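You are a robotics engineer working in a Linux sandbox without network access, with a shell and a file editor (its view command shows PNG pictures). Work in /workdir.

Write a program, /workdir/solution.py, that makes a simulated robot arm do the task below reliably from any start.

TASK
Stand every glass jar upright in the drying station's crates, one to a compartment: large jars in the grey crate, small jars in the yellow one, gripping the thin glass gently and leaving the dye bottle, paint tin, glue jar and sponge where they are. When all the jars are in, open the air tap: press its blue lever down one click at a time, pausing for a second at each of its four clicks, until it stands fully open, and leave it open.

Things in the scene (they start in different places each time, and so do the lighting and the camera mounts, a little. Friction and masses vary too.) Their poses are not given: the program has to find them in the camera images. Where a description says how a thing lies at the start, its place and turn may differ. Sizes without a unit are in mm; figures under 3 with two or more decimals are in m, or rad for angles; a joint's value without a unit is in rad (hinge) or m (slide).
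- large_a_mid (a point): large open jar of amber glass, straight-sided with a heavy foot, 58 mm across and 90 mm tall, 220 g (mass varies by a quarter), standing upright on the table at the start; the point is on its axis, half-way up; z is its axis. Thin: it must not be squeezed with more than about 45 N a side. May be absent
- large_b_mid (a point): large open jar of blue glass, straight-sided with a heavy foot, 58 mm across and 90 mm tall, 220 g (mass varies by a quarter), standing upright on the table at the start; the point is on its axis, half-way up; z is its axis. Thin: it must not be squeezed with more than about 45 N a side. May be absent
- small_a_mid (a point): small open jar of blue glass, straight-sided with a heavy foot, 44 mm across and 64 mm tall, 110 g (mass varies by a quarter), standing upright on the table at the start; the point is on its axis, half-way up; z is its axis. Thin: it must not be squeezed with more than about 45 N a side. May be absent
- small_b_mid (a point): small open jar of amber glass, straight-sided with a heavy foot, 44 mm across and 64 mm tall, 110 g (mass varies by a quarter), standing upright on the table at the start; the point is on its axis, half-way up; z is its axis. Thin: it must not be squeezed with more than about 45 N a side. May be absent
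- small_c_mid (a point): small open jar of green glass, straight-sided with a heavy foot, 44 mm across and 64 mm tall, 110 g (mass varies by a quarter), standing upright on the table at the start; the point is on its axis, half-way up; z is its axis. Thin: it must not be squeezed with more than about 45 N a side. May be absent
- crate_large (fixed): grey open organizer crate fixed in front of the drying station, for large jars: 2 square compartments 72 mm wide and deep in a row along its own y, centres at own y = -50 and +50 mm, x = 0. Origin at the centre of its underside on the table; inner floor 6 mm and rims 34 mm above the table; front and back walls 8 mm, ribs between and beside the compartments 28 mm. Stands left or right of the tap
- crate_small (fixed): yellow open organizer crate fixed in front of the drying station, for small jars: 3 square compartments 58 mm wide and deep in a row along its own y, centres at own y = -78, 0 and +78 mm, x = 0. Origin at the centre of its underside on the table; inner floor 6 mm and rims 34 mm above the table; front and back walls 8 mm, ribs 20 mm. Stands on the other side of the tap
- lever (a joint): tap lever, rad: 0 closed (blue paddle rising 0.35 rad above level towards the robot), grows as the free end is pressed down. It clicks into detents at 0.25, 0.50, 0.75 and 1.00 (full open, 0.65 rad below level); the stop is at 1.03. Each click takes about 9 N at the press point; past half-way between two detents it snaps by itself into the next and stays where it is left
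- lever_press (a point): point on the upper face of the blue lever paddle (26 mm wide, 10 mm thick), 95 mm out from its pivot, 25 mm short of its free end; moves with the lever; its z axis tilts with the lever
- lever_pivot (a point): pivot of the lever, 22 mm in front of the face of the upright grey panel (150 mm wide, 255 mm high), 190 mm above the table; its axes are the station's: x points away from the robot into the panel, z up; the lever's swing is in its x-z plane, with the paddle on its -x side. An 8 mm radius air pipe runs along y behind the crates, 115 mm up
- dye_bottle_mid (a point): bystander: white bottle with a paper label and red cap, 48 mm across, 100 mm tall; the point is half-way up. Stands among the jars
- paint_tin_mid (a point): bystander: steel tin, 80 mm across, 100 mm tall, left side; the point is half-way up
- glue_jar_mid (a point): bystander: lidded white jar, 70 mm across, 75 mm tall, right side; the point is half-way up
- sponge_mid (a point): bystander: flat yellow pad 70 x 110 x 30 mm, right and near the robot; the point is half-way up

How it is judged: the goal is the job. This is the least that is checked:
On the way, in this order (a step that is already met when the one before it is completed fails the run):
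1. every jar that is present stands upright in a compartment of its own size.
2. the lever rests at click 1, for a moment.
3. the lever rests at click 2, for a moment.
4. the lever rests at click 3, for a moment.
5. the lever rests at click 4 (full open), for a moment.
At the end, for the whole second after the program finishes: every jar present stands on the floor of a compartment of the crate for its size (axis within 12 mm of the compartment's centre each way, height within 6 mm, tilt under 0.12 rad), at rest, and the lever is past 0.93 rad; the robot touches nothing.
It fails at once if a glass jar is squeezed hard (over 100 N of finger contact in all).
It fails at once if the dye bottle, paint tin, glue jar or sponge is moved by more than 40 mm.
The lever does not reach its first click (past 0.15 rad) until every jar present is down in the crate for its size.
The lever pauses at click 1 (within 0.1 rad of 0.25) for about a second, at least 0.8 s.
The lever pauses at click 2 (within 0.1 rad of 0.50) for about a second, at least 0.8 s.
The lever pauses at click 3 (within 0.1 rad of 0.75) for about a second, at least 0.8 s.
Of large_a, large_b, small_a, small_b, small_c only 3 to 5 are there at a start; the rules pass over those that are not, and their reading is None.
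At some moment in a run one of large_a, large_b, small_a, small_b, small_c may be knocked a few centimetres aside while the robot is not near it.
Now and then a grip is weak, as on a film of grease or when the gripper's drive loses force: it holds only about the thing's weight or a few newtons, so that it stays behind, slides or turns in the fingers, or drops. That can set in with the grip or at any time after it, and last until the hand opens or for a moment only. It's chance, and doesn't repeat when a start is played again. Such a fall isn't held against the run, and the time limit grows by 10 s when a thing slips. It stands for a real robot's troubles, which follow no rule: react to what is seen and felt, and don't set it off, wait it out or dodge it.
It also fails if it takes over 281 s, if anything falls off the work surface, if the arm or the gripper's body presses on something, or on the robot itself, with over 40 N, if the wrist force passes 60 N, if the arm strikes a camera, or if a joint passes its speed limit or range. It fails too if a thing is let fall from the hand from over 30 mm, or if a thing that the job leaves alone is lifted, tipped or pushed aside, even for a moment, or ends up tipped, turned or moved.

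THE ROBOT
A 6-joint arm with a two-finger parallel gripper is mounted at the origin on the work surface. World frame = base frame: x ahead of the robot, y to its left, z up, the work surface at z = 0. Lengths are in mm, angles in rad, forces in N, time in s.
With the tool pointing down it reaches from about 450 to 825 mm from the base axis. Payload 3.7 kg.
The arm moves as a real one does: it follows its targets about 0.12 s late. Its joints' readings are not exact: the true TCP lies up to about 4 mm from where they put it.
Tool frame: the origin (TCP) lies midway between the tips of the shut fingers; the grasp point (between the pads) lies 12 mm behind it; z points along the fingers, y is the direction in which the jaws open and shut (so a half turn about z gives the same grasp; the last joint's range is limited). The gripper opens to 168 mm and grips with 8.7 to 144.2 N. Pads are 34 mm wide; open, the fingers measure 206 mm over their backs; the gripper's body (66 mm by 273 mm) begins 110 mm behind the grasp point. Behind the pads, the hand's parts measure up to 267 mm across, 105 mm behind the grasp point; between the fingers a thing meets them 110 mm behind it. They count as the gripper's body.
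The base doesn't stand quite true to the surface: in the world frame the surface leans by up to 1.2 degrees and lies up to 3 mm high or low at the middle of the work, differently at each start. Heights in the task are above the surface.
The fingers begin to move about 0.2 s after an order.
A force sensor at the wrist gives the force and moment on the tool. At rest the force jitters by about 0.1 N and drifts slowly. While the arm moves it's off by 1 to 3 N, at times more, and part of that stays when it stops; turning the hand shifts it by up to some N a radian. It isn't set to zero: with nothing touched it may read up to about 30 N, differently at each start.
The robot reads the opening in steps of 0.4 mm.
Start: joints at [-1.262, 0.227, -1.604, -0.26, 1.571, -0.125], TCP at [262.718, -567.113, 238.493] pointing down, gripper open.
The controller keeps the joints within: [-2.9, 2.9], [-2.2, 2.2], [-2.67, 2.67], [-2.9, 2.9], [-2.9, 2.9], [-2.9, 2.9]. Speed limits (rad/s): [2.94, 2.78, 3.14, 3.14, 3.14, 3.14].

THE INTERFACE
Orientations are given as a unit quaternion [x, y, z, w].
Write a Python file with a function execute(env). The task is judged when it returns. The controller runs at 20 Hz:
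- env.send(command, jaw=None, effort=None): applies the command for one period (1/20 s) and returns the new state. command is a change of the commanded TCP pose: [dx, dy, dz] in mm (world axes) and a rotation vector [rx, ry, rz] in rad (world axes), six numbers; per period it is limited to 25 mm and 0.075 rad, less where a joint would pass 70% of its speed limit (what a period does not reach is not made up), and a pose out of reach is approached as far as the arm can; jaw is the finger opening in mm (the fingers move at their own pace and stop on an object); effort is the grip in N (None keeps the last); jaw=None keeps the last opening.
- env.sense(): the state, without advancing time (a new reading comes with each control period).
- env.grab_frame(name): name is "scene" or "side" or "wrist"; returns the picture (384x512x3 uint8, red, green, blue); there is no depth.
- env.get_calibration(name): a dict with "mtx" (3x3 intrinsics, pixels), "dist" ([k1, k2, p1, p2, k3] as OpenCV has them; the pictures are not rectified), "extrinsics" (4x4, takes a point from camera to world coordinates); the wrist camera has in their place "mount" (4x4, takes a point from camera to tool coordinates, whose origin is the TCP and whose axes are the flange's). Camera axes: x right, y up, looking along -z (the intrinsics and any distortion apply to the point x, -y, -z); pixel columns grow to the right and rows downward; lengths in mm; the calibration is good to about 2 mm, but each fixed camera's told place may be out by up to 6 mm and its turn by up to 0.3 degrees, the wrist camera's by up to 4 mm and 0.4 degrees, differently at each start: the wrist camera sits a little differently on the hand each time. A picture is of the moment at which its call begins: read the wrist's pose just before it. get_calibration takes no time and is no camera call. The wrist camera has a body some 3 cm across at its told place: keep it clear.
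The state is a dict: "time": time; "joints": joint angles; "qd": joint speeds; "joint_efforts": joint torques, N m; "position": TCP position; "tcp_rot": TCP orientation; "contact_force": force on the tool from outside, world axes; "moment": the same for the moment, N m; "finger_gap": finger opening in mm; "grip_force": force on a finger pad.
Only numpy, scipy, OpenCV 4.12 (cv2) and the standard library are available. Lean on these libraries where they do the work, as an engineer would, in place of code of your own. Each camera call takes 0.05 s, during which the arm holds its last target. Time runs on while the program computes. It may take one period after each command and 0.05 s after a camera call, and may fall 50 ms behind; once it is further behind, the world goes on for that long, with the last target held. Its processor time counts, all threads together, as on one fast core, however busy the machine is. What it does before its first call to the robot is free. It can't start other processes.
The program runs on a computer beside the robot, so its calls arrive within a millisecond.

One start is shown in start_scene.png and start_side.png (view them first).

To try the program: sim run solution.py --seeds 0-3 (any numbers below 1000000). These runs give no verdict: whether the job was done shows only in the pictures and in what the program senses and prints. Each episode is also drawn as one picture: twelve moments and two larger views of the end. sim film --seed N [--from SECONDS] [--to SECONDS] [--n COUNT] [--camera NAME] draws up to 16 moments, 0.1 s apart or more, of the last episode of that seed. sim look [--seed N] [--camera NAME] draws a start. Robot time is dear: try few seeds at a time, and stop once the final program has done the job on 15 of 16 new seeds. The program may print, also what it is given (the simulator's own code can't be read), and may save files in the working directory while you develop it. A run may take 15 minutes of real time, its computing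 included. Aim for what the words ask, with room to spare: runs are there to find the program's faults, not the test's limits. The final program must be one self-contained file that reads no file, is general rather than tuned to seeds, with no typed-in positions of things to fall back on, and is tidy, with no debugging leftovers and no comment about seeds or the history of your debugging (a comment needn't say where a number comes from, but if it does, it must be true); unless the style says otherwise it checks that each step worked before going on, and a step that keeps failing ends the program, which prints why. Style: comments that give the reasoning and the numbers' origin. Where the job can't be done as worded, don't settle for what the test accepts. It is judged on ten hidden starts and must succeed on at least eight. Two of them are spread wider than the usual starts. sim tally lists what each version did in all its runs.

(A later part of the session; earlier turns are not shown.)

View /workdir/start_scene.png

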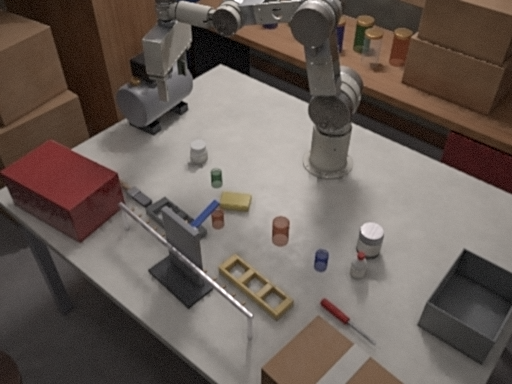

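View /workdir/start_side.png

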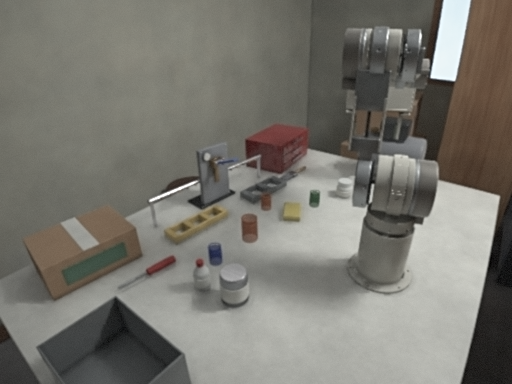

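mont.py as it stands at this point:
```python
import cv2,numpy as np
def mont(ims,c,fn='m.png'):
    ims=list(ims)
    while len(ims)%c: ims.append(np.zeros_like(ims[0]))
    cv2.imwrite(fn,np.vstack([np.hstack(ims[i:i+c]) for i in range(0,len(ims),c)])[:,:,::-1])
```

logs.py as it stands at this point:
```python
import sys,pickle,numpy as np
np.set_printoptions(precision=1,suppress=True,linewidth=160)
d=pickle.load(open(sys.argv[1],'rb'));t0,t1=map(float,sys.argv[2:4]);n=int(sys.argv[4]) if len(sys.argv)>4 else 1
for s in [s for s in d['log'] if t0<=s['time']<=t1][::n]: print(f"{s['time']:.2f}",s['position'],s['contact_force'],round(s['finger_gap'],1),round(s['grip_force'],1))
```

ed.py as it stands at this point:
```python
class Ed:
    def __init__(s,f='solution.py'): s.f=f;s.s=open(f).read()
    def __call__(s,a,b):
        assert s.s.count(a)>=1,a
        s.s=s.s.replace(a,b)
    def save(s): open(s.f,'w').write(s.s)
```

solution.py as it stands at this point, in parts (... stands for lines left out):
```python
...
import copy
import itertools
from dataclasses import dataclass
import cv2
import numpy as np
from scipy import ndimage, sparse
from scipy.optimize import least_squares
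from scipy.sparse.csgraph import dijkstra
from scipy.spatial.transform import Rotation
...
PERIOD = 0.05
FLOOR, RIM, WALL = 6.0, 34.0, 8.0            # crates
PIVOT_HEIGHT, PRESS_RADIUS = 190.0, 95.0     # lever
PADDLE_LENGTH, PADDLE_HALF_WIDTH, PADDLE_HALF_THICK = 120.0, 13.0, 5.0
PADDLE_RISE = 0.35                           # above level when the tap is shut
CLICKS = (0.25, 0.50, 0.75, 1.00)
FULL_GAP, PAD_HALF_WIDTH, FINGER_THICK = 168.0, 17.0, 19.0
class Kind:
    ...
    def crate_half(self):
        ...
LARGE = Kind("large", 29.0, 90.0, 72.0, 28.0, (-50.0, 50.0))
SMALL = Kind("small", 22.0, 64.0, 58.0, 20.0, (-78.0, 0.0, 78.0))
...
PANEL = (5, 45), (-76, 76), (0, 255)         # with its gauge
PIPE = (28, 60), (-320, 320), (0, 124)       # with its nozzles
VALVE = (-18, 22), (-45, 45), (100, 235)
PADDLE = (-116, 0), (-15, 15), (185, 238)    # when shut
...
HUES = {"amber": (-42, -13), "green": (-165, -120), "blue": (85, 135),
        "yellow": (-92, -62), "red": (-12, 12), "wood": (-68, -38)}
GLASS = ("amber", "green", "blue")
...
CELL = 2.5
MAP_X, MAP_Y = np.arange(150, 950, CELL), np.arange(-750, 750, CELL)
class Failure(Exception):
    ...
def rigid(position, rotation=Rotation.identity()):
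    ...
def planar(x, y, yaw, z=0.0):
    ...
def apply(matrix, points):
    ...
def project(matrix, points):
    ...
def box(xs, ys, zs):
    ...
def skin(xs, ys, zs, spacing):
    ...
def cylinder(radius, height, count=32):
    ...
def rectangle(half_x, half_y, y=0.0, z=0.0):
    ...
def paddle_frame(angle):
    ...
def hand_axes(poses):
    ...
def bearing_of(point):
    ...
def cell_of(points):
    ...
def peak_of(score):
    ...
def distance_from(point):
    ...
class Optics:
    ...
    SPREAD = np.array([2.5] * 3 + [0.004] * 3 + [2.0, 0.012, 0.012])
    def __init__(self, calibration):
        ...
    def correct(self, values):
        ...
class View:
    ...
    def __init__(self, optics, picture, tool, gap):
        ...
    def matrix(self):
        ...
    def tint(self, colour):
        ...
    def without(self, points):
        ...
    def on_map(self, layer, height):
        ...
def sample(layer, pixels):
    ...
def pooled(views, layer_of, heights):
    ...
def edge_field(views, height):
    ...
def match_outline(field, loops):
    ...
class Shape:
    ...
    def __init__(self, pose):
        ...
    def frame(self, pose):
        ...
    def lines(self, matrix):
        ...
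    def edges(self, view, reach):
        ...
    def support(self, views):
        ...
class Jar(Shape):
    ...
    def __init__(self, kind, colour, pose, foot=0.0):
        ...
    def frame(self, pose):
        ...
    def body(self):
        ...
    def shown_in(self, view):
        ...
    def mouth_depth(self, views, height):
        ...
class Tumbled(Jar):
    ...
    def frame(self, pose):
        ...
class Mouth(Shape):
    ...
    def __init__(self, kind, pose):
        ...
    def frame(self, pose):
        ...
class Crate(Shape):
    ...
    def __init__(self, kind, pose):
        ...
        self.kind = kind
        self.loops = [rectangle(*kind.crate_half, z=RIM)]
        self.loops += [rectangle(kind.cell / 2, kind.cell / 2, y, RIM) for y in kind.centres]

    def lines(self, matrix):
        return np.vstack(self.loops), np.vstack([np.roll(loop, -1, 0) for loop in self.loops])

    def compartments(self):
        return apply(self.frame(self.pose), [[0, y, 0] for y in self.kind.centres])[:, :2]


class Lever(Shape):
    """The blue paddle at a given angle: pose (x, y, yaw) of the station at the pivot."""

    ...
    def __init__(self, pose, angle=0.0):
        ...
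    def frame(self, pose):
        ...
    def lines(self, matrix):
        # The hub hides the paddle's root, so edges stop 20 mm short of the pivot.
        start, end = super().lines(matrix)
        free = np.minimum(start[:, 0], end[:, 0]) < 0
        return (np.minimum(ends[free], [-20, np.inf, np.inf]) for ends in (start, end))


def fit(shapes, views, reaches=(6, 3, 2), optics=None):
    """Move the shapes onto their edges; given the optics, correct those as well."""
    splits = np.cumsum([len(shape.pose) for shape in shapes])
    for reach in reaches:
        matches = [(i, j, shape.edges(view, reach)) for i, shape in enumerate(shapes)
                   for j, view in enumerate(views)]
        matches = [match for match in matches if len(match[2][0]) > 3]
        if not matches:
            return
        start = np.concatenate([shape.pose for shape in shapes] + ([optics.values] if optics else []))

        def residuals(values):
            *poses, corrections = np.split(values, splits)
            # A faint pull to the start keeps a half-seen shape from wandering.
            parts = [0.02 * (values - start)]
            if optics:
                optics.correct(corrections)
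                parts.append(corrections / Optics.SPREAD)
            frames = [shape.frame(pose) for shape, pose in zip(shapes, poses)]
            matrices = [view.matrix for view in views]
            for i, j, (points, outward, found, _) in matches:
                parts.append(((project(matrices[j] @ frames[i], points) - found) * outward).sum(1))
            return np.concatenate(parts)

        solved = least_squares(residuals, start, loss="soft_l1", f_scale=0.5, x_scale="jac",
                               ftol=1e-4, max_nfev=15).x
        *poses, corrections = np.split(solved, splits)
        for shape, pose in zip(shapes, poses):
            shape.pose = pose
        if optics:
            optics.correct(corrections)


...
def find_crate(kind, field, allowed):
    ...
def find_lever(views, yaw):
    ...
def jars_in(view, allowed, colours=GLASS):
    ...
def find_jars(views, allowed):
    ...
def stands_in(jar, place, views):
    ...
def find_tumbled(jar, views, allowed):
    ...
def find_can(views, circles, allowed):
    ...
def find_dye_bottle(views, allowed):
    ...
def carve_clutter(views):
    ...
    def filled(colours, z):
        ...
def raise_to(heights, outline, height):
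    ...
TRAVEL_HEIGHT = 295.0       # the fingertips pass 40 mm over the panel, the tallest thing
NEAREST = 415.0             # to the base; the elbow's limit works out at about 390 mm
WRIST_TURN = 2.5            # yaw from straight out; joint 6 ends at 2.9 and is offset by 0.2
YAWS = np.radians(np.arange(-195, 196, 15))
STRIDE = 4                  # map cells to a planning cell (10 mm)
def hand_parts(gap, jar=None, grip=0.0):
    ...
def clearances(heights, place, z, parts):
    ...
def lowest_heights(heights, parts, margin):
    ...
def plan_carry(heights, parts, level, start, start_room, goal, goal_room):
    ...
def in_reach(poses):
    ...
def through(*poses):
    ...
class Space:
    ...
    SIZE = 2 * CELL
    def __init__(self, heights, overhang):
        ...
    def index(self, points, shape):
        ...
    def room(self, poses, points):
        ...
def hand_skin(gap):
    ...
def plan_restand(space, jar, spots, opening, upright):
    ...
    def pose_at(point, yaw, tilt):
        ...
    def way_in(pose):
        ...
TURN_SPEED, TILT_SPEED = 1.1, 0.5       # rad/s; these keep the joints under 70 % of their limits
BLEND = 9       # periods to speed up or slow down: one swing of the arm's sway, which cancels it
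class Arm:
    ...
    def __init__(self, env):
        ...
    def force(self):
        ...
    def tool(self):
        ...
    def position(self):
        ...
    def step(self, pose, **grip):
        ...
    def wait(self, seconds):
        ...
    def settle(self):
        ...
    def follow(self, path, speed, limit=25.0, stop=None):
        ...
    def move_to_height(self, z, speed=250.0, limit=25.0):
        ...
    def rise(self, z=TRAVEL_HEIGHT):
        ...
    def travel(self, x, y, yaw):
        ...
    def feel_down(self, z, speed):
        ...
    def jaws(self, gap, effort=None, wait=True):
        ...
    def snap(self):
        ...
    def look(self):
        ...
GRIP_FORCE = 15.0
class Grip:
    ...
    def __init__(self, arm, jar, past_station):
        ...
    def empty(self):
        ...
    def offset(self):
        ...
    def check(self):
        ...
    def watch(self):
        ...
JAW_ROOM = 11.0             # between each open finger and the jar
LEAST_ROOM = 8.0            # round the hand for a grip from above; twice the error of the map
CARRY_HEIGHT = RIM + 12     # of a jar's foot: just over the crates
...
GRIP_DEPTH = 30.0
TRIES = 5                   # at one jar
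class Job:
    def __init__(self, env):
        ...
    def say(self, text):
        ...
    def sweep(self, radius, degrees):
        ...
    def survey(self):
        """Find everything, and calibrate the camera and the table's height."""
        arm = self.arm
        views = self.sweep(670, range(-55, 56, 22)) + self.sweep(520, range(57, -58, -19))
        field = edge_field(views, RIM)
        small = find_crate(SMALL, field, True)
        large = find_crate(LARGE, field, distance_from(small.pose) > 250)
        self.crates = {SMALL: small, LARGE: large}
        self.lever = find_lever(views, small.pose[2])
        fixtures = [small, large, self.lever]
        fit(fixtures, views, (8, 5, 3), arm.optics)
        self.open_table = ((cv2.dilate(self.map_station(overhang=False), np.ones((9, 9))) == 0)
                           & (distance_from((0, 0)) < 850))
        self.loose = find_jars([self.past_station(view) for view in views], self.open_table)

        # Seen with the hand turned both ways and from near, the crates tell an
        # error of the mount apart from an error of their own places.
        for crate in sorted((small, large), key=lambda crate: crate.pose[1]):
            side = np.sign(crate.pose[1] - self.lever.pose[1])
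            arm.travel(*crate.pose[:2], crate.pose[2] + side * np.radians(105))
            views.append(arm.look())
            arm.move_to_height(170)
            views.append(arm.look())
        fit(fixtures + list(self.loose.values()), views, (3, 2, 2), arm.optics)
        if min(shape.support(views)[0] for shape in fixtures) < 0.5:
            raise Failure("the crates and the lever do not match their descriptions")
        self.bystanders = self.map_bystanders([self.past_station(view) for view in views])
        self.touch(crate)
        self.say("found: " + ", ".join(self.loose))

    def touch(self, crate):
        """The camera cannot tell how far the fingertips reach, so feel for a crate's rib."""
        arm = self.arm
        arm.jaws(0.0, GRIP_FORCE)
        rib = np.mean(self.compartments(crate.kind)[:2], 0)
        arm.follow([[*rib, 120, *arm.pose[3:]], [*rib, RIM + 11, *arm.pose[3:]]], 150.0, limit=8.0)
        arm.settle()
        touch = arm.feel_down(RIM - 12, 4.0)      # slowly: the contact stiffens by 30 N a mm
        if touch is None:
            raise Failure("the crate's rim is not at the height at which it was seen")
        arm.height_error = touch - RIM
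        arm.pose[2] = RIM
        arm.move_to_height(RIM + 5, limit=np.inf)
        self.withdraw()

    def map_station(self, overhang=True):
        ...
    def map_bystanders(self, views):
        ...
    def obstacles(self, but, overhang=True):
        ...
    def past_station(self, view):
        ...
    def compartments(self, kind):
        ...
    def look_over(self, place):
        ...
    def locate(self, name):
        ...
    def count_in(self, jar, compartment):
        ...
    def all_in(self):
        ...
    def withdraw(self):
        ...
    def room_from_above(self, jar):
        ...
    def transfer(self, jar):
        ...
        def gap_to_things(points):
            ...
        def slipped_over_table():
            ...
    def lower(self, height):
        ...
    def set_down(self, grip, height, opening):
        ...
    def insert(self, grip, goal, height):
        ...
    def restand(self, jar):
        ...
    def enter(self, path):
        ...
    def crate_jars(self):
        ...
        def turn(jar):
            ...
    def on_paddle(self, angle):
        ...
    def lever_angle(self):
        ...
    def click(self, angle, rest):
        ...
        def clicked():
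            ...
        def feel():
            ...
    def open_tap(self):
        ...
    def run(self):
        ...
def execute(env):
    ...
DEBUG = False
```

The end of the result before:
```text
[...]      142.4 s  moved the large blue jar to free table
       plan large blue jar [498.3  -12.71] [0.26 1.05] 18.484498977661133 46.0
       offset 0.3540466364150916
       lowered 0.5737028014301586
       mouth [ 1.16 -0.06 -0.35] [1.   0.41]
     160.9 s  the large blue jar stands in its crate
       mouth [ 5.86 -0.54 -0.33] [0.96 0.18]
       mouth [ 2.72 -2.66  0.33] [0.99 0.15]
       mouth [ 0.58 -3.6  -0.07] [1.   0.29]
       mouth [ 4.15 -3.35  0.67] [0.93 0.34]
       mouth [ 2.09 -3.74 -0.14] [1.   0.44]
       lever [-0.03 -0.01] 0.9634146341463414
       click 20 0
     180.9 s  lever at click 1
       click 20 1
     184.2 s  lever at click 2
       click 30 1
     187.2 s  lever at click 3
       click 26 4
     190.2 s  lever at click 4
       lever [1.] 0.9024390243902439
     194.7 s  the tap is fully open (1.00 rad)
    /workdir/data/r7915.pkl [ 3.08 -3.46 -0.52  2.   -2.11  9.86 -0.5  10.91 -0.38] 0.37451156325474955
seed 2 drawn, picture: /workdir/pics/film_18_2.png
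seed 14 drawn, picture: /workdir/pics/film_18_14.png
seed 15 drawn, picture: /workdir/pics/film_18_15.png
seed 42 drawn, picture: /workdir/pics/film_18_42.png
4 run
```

```bash
cd /workdir; cat > ld.py <<'E'
from solution import *
import pickle,sys
from mont import *
np.set_printoptions(precision=1,suppress=True,linewidth=160)
def load(f):
    d=pickle.load(open(f,'rb'));o=Optics(d['cal']['wrist']);o.correct(d['values'])
    V=[]
    for n,s,im in d['fr']:
        v=View(o,cv2.imdecode(im,1),rigid(s['position'],Rotation.from_quat(s['tcp_rot'])),s['finger_gap']);v.s=s;V.append(v)
    return d,o,V
def draw(v,shapes,k=2):
    im=cv2.resize(v.rgb.astype(np.uint8),None,fx=k,fy=k,interpolation=cv2.INTER_CUBIC)[:310*k].copy()
    for s in shapes:
        M=v.matrix@s.frame(s.pose);a,b=s.lines(M)
        for p,q in zip(project(M,a),project(M,b)): cv2.line(im,np.int32((p*k+(k-1)/2)*8),np.int32((q*k+(k-1)/2)*8),(0,255,0),1,cv2.LINE_AA,3)
    return im
E
cat > t10.py <<'E'
from ld import *
for f in sys.argv[1:]:
  d,o,V=load(f);print(f)
  for v in V:
    if v.s['finger_gap']<62: continue
    out=[]
    for k in (SMALL,LARGE):
        c=Crate(k,d['crates'][k.name]);p=c.pose.copy()
        if c.support([v])[1]>130: fit([c],[v],(5,3,2));out.append(f"{k.name} {(c.pose-p)[:2]} {c.support([v])[0]:.2f}")
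    if out: print(f"{v.s['time']:.0f}",v.s['position'].round(),round(bearing_of(v.world_to_tool[0]),1),*out)
E
OMP_NUM_THREADS=1 python3 t10.py data/r7915.pkl data/r9071.pkl; python3 logs.py data/r9071.pkl 54 58.5 2
```

```text
data/r7915.pkl
3 [ 562. -366.  296.] -0.6 large [0.4 0.3] 0.91
4 [ 658. -129.  296.] -0.2 large [0.2 0. ] 0.98
6 [658. 127. 296.] 0.2 small [-0.2 -0.2] 0.99
7 [562. 364. 296.] 0.6 small [-0.  -0.1] 1.00
10 [284. 436. 294.] 1.0 small [ 0.  -0.2] 0.99
11 [410. 320. 295.] 0.7 small [-0.1 -0. ] 0.99
13 [492. 169. 295.] 0.3 small [-0.1 -0.2] 1.00 large [-0.1  0.2] 0.88
14 [520.  -0. 296.] 0.0 small [-0.1 -0.3] 0.99 large [-0.3  0.1] 1.00
15 [ 492. -169.  296.] -0.3 small [-0.1  0.2] 0.87 large [-0.1  0.2] 0.87
16 [ 410. -320.  296.] -0.7 large [-0.1  0.3] 0.95
18 [ 284. -436.  296.] -1.0 large [0.  0.2] 0.99
22 [ 590. -194.  293.] -1.8 large [ 0. -1.] 0.86
23 [ 590. -193.  169.] -1.8 large [ 2.4 -0.6] 0.86
28 [575. 199. 297.] 1.9 small [-4.6  3.7] 1.00
30 [574. 200. 173.] 1.9 small [-4.1  2.9] 0.99
42 [434. 220. 298.] 0.5 small [-0.2 -0.1] 0.97
58 [571. 278. 143.] 2.9 small [1.1 1.2] 0.82
59 [571. 276. 298.] 2.9 small [-0.5  1.3] 0.84
77 [573. 200. 142.] 1.3 small [-2.2  2.4] 0.99
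78 [573. 198. 298.] 1.3 small [-2.3  3.1] 1.00
81 [579. -27. 295.] -0.0 small [0.  0.1] 0.91 large [-0.7  0.1] 1.00
82 [437. 103. 296.] 0.2 small [-0.1 -0.1] 0.97 large [0.1 0.5] 0.87
98 [ 591. -243.  137.] 0.5 large [-0.3  3.5] 0.92
100 [ 590. -245.  293.] 0.5 large [0.2 3.8] 0.97
101 [578. -27. 295.] -0.0 small [0.1 0. ] 0.88 large [-0.7  0.1] 0.99
103 [ 519. -372.  291.] -0.6 large [0.1 0.2] 0.88
106 [ 519. -371.  132.] 0.5 large [0.7 4.3] 0.91
123 [576. 122. 141.] 1.8 small [-3.7  3.2] 0.96
124 [576. 120. 297.] 1.8 small [-4.4  4.2] 0.99
127 [578. -27. 295.] -0.0 small [0.  0.2] 0.91 large [-0.7  0.2] 0.99
145 [496. -14. 295.] -0.0 small [-0.1  0.1] 0.98 large [-0.2  0.3] 0.95
148 [499. -15. 136.] 0.3 small [-0.3  1.3] 0.99 large [-0.3  1.4] 0.94
160 [ 587. -143.  138.] 1.0 large [-1.4  4.1] 0.99
161 [ 587. -145.  294.] 1.0 large [-1.1  5.2] 0.97
164 [ 403. -407.  291.] -0.8 large [-0.   0.2] 0.96
165 [ 494. -289.  292.] -0.5 large [0.3 0.2] 0.92
166 [ 551. -151.  294.] -0.3 small [ 0.3 -0. ] 0.89 large [-0.1  0.2] 0.98
167 [570.  -4. 295.] -0.0 small [ 0. -0.] 0.93 large [-0.5  0.1] 0.98
168 [551. 144. 297.] 0.3 small [ 0.1 -0.1] 0.98 large [-0.5 -0.2] 0.85
169 [494. 281. 298.] 0.5 small [-0.1  0. ] 0.97
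171 [403. 399. 300.] 0.8 small [-0.  0.] 1.00
173 [538. 107. 297.] 0.0 small [ 0.  -0.7] 0.98 large [-0.4 -0.6] 0.90
174 [ 548. -113.  294.] 0.0 small [0.5 1.1] 0.89 large [-0.3  1.1] 0.96
193 [538. 106. 296.] 0.0 small [ 0.1 -0.8] 0.99 large [-0.4 -0.6] 0.96
195 [ 548. -113.  294.] 0.0 small [0.1 1.2] 0.97 large [-0.3  1.1] 0.98
data/r9071.pkl
3 [ 562. -366.  296.] -0.6 large [0.5 0.3] 0.99
5 [ 658. -129.  296.] -0.2 large [-0.1 -0.5] 0.99
6 [658. 127. 296.] 0.2 small [0.3 0.1] 1.00
7 [562. 364. 296.] 0.6 small [ 0.2 -0. ] 1.00
10 [284. 436. 295.] 1.0 small [ 0.2 -0.3] 0.96
11 [410. 320. 296.] 0.7 small [-0.2  0.1] 1.00
13 [491. 169. 296.] 0.3 small [-0.  -0.1] 1.00 large [-0.5 -0.7] 0.86
14 [520.  -0. 296.] 0.0 small [-0.2  0.1] 1.00 large [-0.3 -0.2] 0.99
15 [ 492. -170.  296.] -0.3 small [-0.3  1. ] 0.87 large [-0.1  0.1] 0.98
16 [ 410. -320.  296.] -0.7 large [0.1 0.3] 0.97
18 [ 284. -436.  296.] -1.0 large [0.3 0.6] 0.98
22 [ 515. -222.  292.] -1.9 large [-0.5 -0. ] 1.00
23 [ 515. -220.  168.] -1.9 large [ 0.1 -0.6] 1.00
28 [551. 163. 297.] 1.7 small [-0.5  0.1] 0.97
29 [552. 165. 173.] 1.7 small [-0.  -0.2] 1.00
43 [371. 316. 298.] 0.7 small [-0.3  0.3] 1.00
60 [555. 240. 296.] 2.4 small [-0.3  0.1] 1.00
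63 [538. -30. 292.] -0.0 small [-0.1  0.3] 1.00 large [-0.3 -0.1] 0.97
64 [425. 146. 295.] 0.3 small [-0.4 -0.1] 0.98 large [-0.7 -2.3] 0.89
67 [423. 148. 135.] -0.0 small [-0.1 -0.3] 0.99
80 [ 509. -268.  133.] 0.3 large [ 0.8 -0.2] 0.99
82 [ 509. -271.  289.] 0.3 large [0.1 0.2] 0.98
83 [538. -30. 293.] -0.0 small [-0.2  0.3] 0.99 large [-0.3 -0. ] 0.93
89 [ 440. -416.  128.] 0.3 large [ 0.9 -0.2] 0.96
105 [549. 164. 139.] -1.3 small [0.7 0.5] 0.99
106 [549. 161. 295.] -1.3 small [-0.1 -0.2] 1.00
108 [538. -30. 292.] -0.0 small [-0.1  0.5] 0.99 large [-0.3  0.3] 0.95
110 [508. 101. 295.] 0.2 small [-0.1 -0.1] 1.00 large [-0.2  0.1] 0.84
130 [450.  -9. 293.] -0.0 small [-0.3  0.4] 0.99 large [-0.6 -0.4] 0.97
134 [442.  -9. 133.] 2.4 small [-0.8  0.2] 0.98
146 [542.  86. 138.] 1.8 small [ 0.1 -0.2] 0.99
147 [543.  84. 294.] 1.8 small [-0.3  0.3] 0.99
149 [404. 398. 299.] 0.8 small [ 0.1 -0.4] 0.99
150 [494. 281. 297.] 0.5 small [ 0.1 -0.3] 0.99
151 [551. 143. 295.] 0.3 small [ 0.1 -0.1] 0.99
153 [571.  -4. 293.] 0.0 small [-0.2  0.1] 1.00 large [-0.2  0.2] 0.92
154 [ 551. -152.  291.] -0.3 small [-0.4  0.3] 0.93 large [ 0.1 -0.1] 0.97
155 [ 494. -289.  289.] -0.5 large [ 0.2 -0.1] 0.99
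156 [ 404. -407.  287.] -0.8 large [0.4 0.8] 0.99
158 [ 478. -138.  291.] -0.1 small [-0.3  0.8] 0.90 large [-0.2  0.1] 0.98
160 [497.  81. 294.] -0.1 small [-0.  -0.1] 1.00 large [-0.3  0.3] 0.83
179 [ 479. -137.  291.] -0.1 small [-0.2  1.1] 1.00 large [-0.1 -0. ] 0.98
180 [497.  81. 294.] -0.1 small [-0.  -0.1] 0.99 large [-0.3 -0. ] 0.93
54.08 [555.2 242.7  81.5] [-0.9 -1.5 -7.9] 43.7 15.0
54.18 [555.  242.7  81.1] [-1.4 -1.5 -8. ] 43.7 15.0
54.28 [555.7 242.9  80.3] [-1.1 -1.7 -7.9] 43.7 15.0
54.38 [556.1 243.   78. ] [-0.7 -1.8 -7.5] 43.7 15.0
54.48 [555.7 242.9  73.8] [-0.7 -1.6 -8. ] 43.7 15.0
54.58 [555.4 242.8  68.5] [-1.1 -1.8 -7.8] 43.7 15.0
54.68 [555.2 242.8  62.8] [-0.1 -1.7 -8. ] 43.7 15.0
54.78 [555.  242.8  57.5] [-1.1 -1.4 -8.5] 43.7 15.0
54.88 [554.8 242.9  53.5] [-0.8 -1.3 -8.2] 43.7 15.0
54.98 [554.9 243.1  50.9] [-1.  -1.7 -8. ] 43.7 15.0
55.08 [555.  243.2  49.6] [-0.9 -1.8 -8.3] 43.7 15.0
55.18 [555.1 243.2  49.3] [-0.9 -1.7 -7.8] 43.7 15.0
55.28 [555.4 243.3  49.4] [-1.  -1.5 -7.6] 43.7 15.0
55.38 [555.4 243.3  49. ] [-0.7 -1.7 -7.8] 43.7 15.0
55.48 [555.3 243.3  48.1] [-0.7 -1.4 -8. ] 43.7 15.0
55.58 [555.2 243.3  47. ] [-0.5 -1.5 -8.1] 43.7 15.0
55.68 [555.1 243.3  46. ] [-0.8 -1.5 -8.1] 43.7 15.0
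55.78 [555.1 243.3  45. ] [-0.8 -1.6 -7.9] 43.7 15.0
55.88 [555.1 243.3  44.1] [-0.9 -1.5 -7.5] 43.7 15.0
55.98 [555.1 243.3  43.1] [-1.2 -1.6 -7.8] 43.7 15.0
56.08 [555.2 243.4  42.2] [-0.8 -1.7 -5.4] 43.7 15.0
56.18 [555.3 243.4  41.4] [-1.  -2.  -5.3] 43.7 15.0
56.28 [555.4 243.4  40.5] [-0.9 -1.5 -5.8] 43.7 15.0
56.38 [555.3 243.4  39.5] [-0.2 -1.3 -5.6] 43.7 15.0
56.48 [555.2 243.4  38.4] [-0.3 -1.  -5.8] 43.7 15.0
56.58 [555.1 243.5  37.5] [-0.7 -1.2 -5.4] 43.7 15.0
56.68 [555.1 243.5  36.8] [-0.4 -1.2 -5.7] 43.7 15.0
56.78 [555.1 243.4  36.4] [-0.3 -1.4 -5.7] 43.7 15.0
56.88 [555.1 243.5  36.3] [-0.3 -1.2 -5.7] 43.7 15.0
56.98 [555.1 243.5  36.3] [-0.5 -1.4 -5.6] 43.7 15.0
57.08 [555.  243.4  36.2] [-0.8 -1.7 -6.8] 53.2 0.0
57.18 [554.9 243.4  36.1] [-0.8 -1.6 -7.1] 63.9 0.0
57.28 [555.  243.4  36.2] [-0.8 -1.7 -7. ] 65.9 0.0
57.38 [555.  243.4  36.2] [-0.8 -1.6 -7. ] 65.9 0.0
57.48 [554.9 243.4  36.1] [-0.3 -1.4 -6.9] 65.9 0.0
57.58 [553.  242.8  37.6] [-0.9 -1.4 -9.1] 65.9 0.0
57.68 [552.7 242.8  46.9] [-0.9 -2.1 -8.5] 65.9 0.0
57.78 [553.4 243.   63.3] [-1.6 -1.9 -8.1] 65.9 0.0
57.88 [553.8 243.1  84.7] [-1.8 -2.6 -7.6] 65.9 0.0
57.98 [555.2 243.3 108.6] [-2.1 -2.  -5.5] 65.9 0.0
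58.08 [556.2 243.4 127.2] [-0.6 -1.2 -5.8] 65.9 0.0
58.18 [556.2 243.1 138.3] [-1.  -1.7 -5.9] 65.9 0.0
58.28 [555.8 242.8 142.3] [-1.  -1.8 -5.8] 65.9 0.0
58.38 [555.  242.3 141.4] [-0.8 -1.6 -7.1] 65.9 0.0
58.48 [554.7 242.  140.4] [-0.9 -1.8 -7.3] 75.8 0.0
```

```bash
cd /workdir; python3 - <<'E'
from ed import *
r=Ed()
r('''    def compartments(self):
        return apply(''','''    def as_seen_in(self, view):
        """This crate, shifted to where a single view shows it."""
        turned = [apply(planar(0, 0, self.pose[2]), loop) for loop in self.loops]
        place, _ = peak_of(match_outline(edge_field([view], RIM), turned) * (distance_from(self.pose) < 22))
        crate = Crate(self.kind, [*place, self.pose[2]])
        fit([crate], [view], (2, 2))
        return crate

    def compartments(self):
        return apply(''')
r('''def fit(shapes, views, reaches=(6, 3, 2), optics=None):
    """Move the shapes onto their edges; given the optics, correct those as well."""
''','''def fit(shapes, views, reaches, optics=None, guides=None):
    """Move the shapes onto their edges; given the optics, correct those as well.

    guides[shape, view] is a copy of the shape that already lies on its edges in that view.
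    """
''')
r('''(i, j, shape.edges(view, reach)) for i, shape in enumerate(shapes)
                   for j, view in enumerate(views)]''','''(i, j, (guides or {}).get((shape, view), shape).edges(view, reach))
                   for i, shape in enumerate(shapes) for j, view in enumerate(views)]''')
r('''        # error of the mount apart from an error of their own places.
''','''        # error of the mount apart from an error of their own places.  Until then
        # these views can be out by a wall's width, so the crate is sought afresh in each.
        guides = {}
''')
r('''            views.append(arm.look())
            arm.move_to_height(170)
            views.append(arm.look())
        fit(fixtures + list(self.loose.values()), views, (3, 2, 2), arm.optics)
        if min(shape.support(views)[0] for shape in fixtures) < 0.5:
            raise Failure("the crates and the lever do not match their descriptions")
''','''            for height in (TRAVEL_HEIGHT, 170):
                arm.move_to_height(height)
                views.append(arm.look())
                guides[crate, views[-1]] = crate.as_seen_in(views[-1])
        fit([small, large], views, (2, 2), arm.optics, guides)
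        fit(fixtures + list(self.loose.values()), views, (4, 2, 2), arm.optics)
        if (max(np.linalg.norm((crate.as_seen_in(view).pose - crate.pose)[:2]) for crate, view in guides) > 4
                or self.lever.support(views)[0] < 0.4):
            raise Failure("the views do not agree on where the crates and the lever are")
''')
r("self.touch(crate)","self.touch(crate)")
r.save()
E
cat > t11.py <<'E'
from ld import *
import glob,time,solution
for f in sorted(glob.glob('data/r*.pkl')):
  try: d,o,V=load(f)
  except Exception as e: continue
  o.correct(np.zeros(9));t=time.time()
  class A:
    optics=o;it=iter(V)
    def travel(s,*a):pass
    move_to_height=travel
    def look(s): return next(s.it)
    state={'time':0}
  j=Job.__new__(Job);j.arm=A();j.placed={};j.touch=lambda c:0
  fc=solution.find_can
  def fc2(views,circles,allowed):
    sc=sum(match_outline(edge_field(views, z), [cylinder(radius, 0)[:32]]) for z, radius in circles) * allowed
    p,v=peak_of(sc);sc[distance_from(p)<50]=0;print('   can',p,round(v,2),round(sc.max(),2));return p
  solution.find_can=fc2
  j.survey();E=[];print(f,round(time.time()-t,1),o.values*[1,1,1,1e3,1e3,1e3,1,1e3,1e3],[round(j.lever.support(V[:17])[0],2)])
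  for v in V:
    if v.s['finger_gap']<62: continue
    for c in j.crates.values():
        if c.support([v])[1]>130: E.append(np.linalg.norm((c.as_seen_in(v).pose-c.pose)[:2]))
  print('   err',np.median(E).round(1),np.sort(E)[-5:])
E
OMP_NUM_THREADS=1 python3 t11.py
```

```text
   can [317.5 385. ] 1.0 0.45
   can [ 322.5 -415. ] 0.79 0.53
   0.0 s  found: large blue jar, small blue jar, small green jar, small amber jar, large amber jar
data/r1.pkl 4.0 [ 2.9 -0.1 -2.7  5.6  0.7  8.8  0.3 -2.  23.4] [np.float64(0.69)]
   err 0.5 [ 0.8  0.9  0.9  1.  21.9]
   can [302.5 392.5] 0.93 0.48
   can [ 302.5 -430. ] 0.8 0.5
   0.0 s  found: large amber jar, small green jar, large blue jar, small blue jar
data/r1545.pkl 3.7 [-1.5 -0.5 -0.2 -0.8 -3.2  5.   0.6  4.9 16.7] [np.float64(0.74)]
   err 0.4 [ 1.   1.1  1.2  7.5 20.1]
Traceback (most recent call last):
  File "/workdir/t11.py", line 19, in <module>
    j.survey();E=[];print(f,round(time.time()-t,1),o.values*[1,1,1,1e3,1e3,1e3,1,1e3,1e3],[round(j.lever.support(V[:17])[0],2)])
    ~~~~~~~~^^
  File "/workdir/solution.py", line 1053, in survey
    raise Failure("the views do not agree on where the crates and the lever are")
solution.Failure: the views do not agree on where the crates and the lever are
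```

```bash
cd /workdir; cat > t12.py <<'E'
from ld import *
O=[]
for f in sys.argv[1:]:
  d,o,V=load(f)
  for v in V[13:17]:
    C=[Crate(k,d['crates'][k.name]) for k in (SMALL,LARGE)];c=min(C,key=lambda c:abs(c.pose[1]-v.s['position'][1]))
    turned = [apply(planar(0, 0, c.pose[2]), loop) for loop in c.loops]
    sc=match_outline(edge_field([v], RIM), turned) * (distance_from(c.pose) < 22);p,m=peak_of(sc);sc[distance_from(p)<5]=0
    g=c.as_seen_in(v);print(f,c.kind.name,p-c.pose[:2],round(m,2),round(sc.max(),2),(g.pose-c.pose)[:2],g.support([v]));O.append(draw(v,[g])[50:,250:750])
mont(O,4)
E
python3 t12.py data/r7333.pkl data/r7915.pkl; wc -l solution.py
```

View /workdir/m.png

```text
data/r7333.pkl small [-11.6  -1.4] 0.39 0.37 [-13.4  -0.1] (np.float64(0.9525862068965517), np.int64(232))
data/r7333.pkl small [-11.6  -1.4] 0.35 0.34 [-12.4   0.3] (np.float64(0.9310344827586207), np.int64(232))
data/r7333.pkl large [-2.9  2.3] 0.39 0.38 [-3.6  2.9] (np.float64(0.995049504950495), np.int64(202))
data/r7333.pkl large [-2.9  2.3] 0.38 0.36 [-3.2  2.2] (np.float64(0.995049504950495), np.int64(202))
data/r7915.pkl large [-3.7 -1.8] 0.36 0.33 [-5.4 -1.1] (np.float64(0.9158415841584159), np.int64(202))
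data/r7915.pkl large [-3.7 -1.8] 0.36 0.32 [-4.8 -0.9] (np.float64(0.9504950495049505), np.int64(202))
data/r7915.pkl small [-5.8  5.1] 0.42 0.36 [-4.6  3.7] (np.float64(1.0), np.int64(232))
data/r7915.pkl small [-3.3  2.6] 0.38 0.32 [-4.1  2.9] (np.float64(0.9913793103448276), np.int64(232))
1447 solution.py
```

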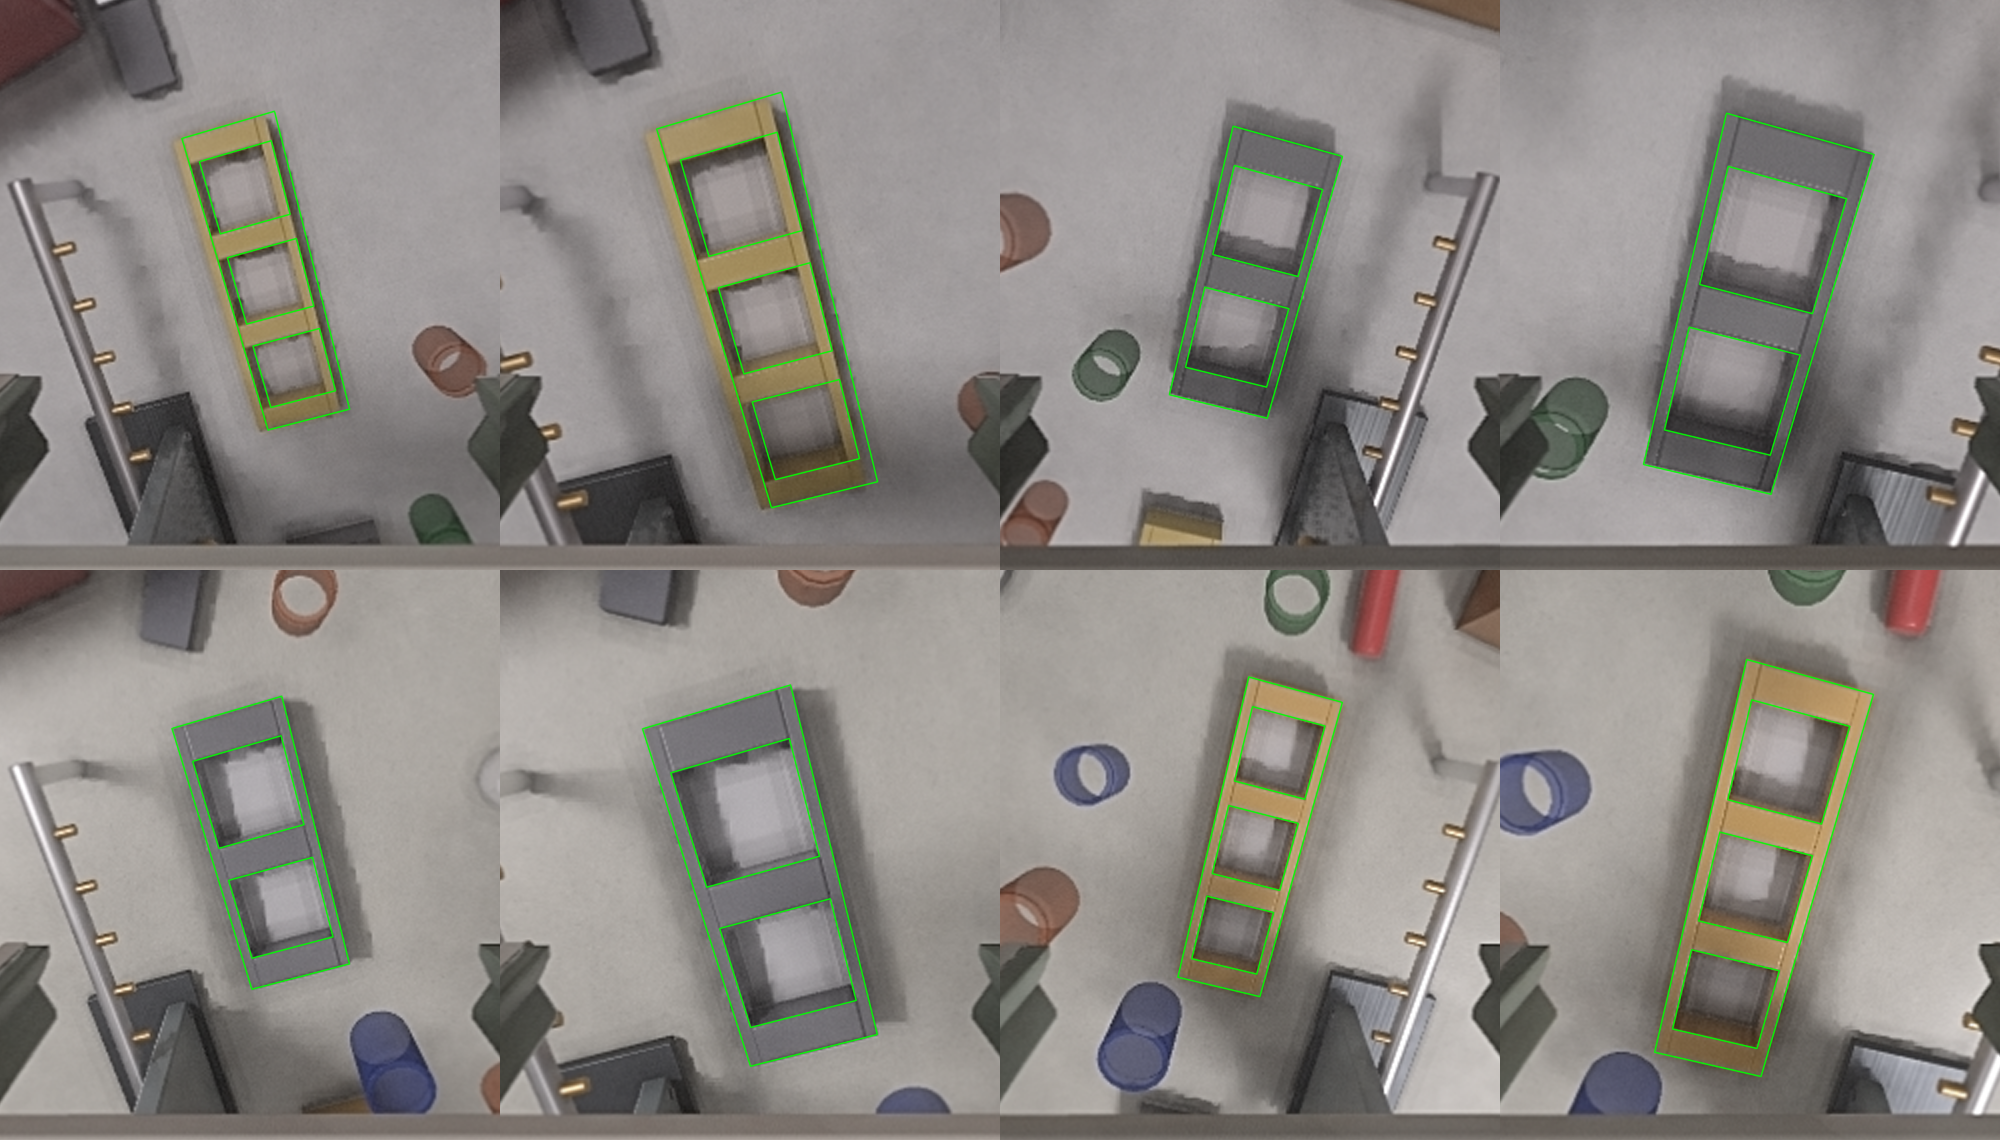

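```bash
cd /workdir; grep -c "^def \|^class " solution.py; grep "^def \|^class " solution.py | sort | uniq -d; python3 - <<'E'
from ed import *
r=Ed()
s=r.s;a=s.index("    def as_seen_in");b=s.index("    def compartments(self):\n        return apply(")
r(s[a:b],'''    def as_seen_in(self, view):
        """This crate, shifted to where a single view shows it.

        Edges alone can be matched one wall's width out, so the shift taken is
        the one at which the top face is most nearly all of one colour.
        """
        half_x, half_y = self.kind.crate_half
        walls = box(np.outer([-1, 1], [half_x - 1.5, half_x - WALL + 1.5]).ravel(),
                    np.linspace(2 - half_y, half_y - 2, 30), [RIM])
        sides = np.add.outer(self.kind.centres, np.array([-1, 1]) * (self.kind.cell / 2 + 1.5))
        ribs = box(np.linspace(-25, 25, 8), [*sides.ravel(), 1.5 - half_y, half_y - 1.5], [RIM])
        face = apply(self.frame(self.pose), np.vstack([walls, ribs]))
        shifts = box(np.arange(-18, 18.1, 1.5), np.arange(-18, 18.1, 1.5), [0])
        colours = sample(view.rgb, project(view.matrix, face + shifts[:, None]))
        spread = np.abs(colours - np.median(colours, 1, keepdims=True)).mean((1, 2))
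        crate = Crate(self.kind, self.pose + shifts[np.argmin(spread)])
        fit([crate], [view], (2, 2))
        return crate

''')
r('''        fixtures = [small, large, self.lever]
        fit(fixtures, views, (8, 5, 3), arm.optics)
''','''        self.calibrate(views)
''')
r('''own places.  Until then
        # these views can be out by a wall's width, so the crate is sought afresh in each.
        guides = {}
''','''own places.
''')
r('''                guides[crate, views[-1]] = crate.as_seen_in(views[-1])
''','')
s=r.s;a=s.index("        fit([small, large], views, (2, 2)");b=s.index("        self.bystanders = self.map_b")
r(s[a:b],'''        if self.calibrate(views) > 3 or self.lever.support(views)[0] < 0.4:
            raise Failure("the views do not agree on where the crates and the lever are")
''')
r('''    def touch(self, crate):''','''    def calibrate(self, views):
        """Fit the optics and all known things to the views; returns their disagreement in mm."""
        crates, optics = list(self.crates.values()), self.arm.optics

        def sightings():
            return {(crate, view): crate.as_seen_in(view) for crate in crates for view in views
                    if crate.support([view])[1] > 170}

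        fit(crates, views, (2, 2), optics, sightings())
        fit([self.lever, *self.loose.values()], views, (8, 4))
        fit([*crates, self.lever, *self.loose.values()], views, (3, 2, 2), optics)
        errors = [np.linalg.norm((seen.pose - crate.pose)[:2]) for (crate, _), seen in sightings().items()]
        if DEBUG: print("   calibration", np.sort(errors)[-5:])
        return np.percentile(errors, 75)

    def touch(self, crate):''')
r.save()
E
sed -i 's/^import glob,time,solution/import glob,time,solution\nsolution.DEBUG=True/; s/j.placed={};/j.placed={};j.loose={};/' t11.py; OMP_NUM_THREADS=1 python3 t11.py
```

```text
52
   calibration [ 3.4  4.9  8.1  8.1 17.3]
   calibration [18.3 19.1 19.5 19.8 20. ]
Traceback (most recent call last):
  File "/workdir/t11.py", line 20, in <module>
    j.survey();E=[];print(f,round(time.time()-t,1),o.values*[1,1,1,1e3,1e3,1e3,1,1e3,1e3],[round(j.lever.support(V[:17])[0],2)])
    ~~~~~~~~^^
  File "/workdir/solution.py", line 1057, in survey
    raise Failure("the views do not agree on where the crates and the lever are")
solution.Failure: the views do not agree on where the crates and the lever are
```

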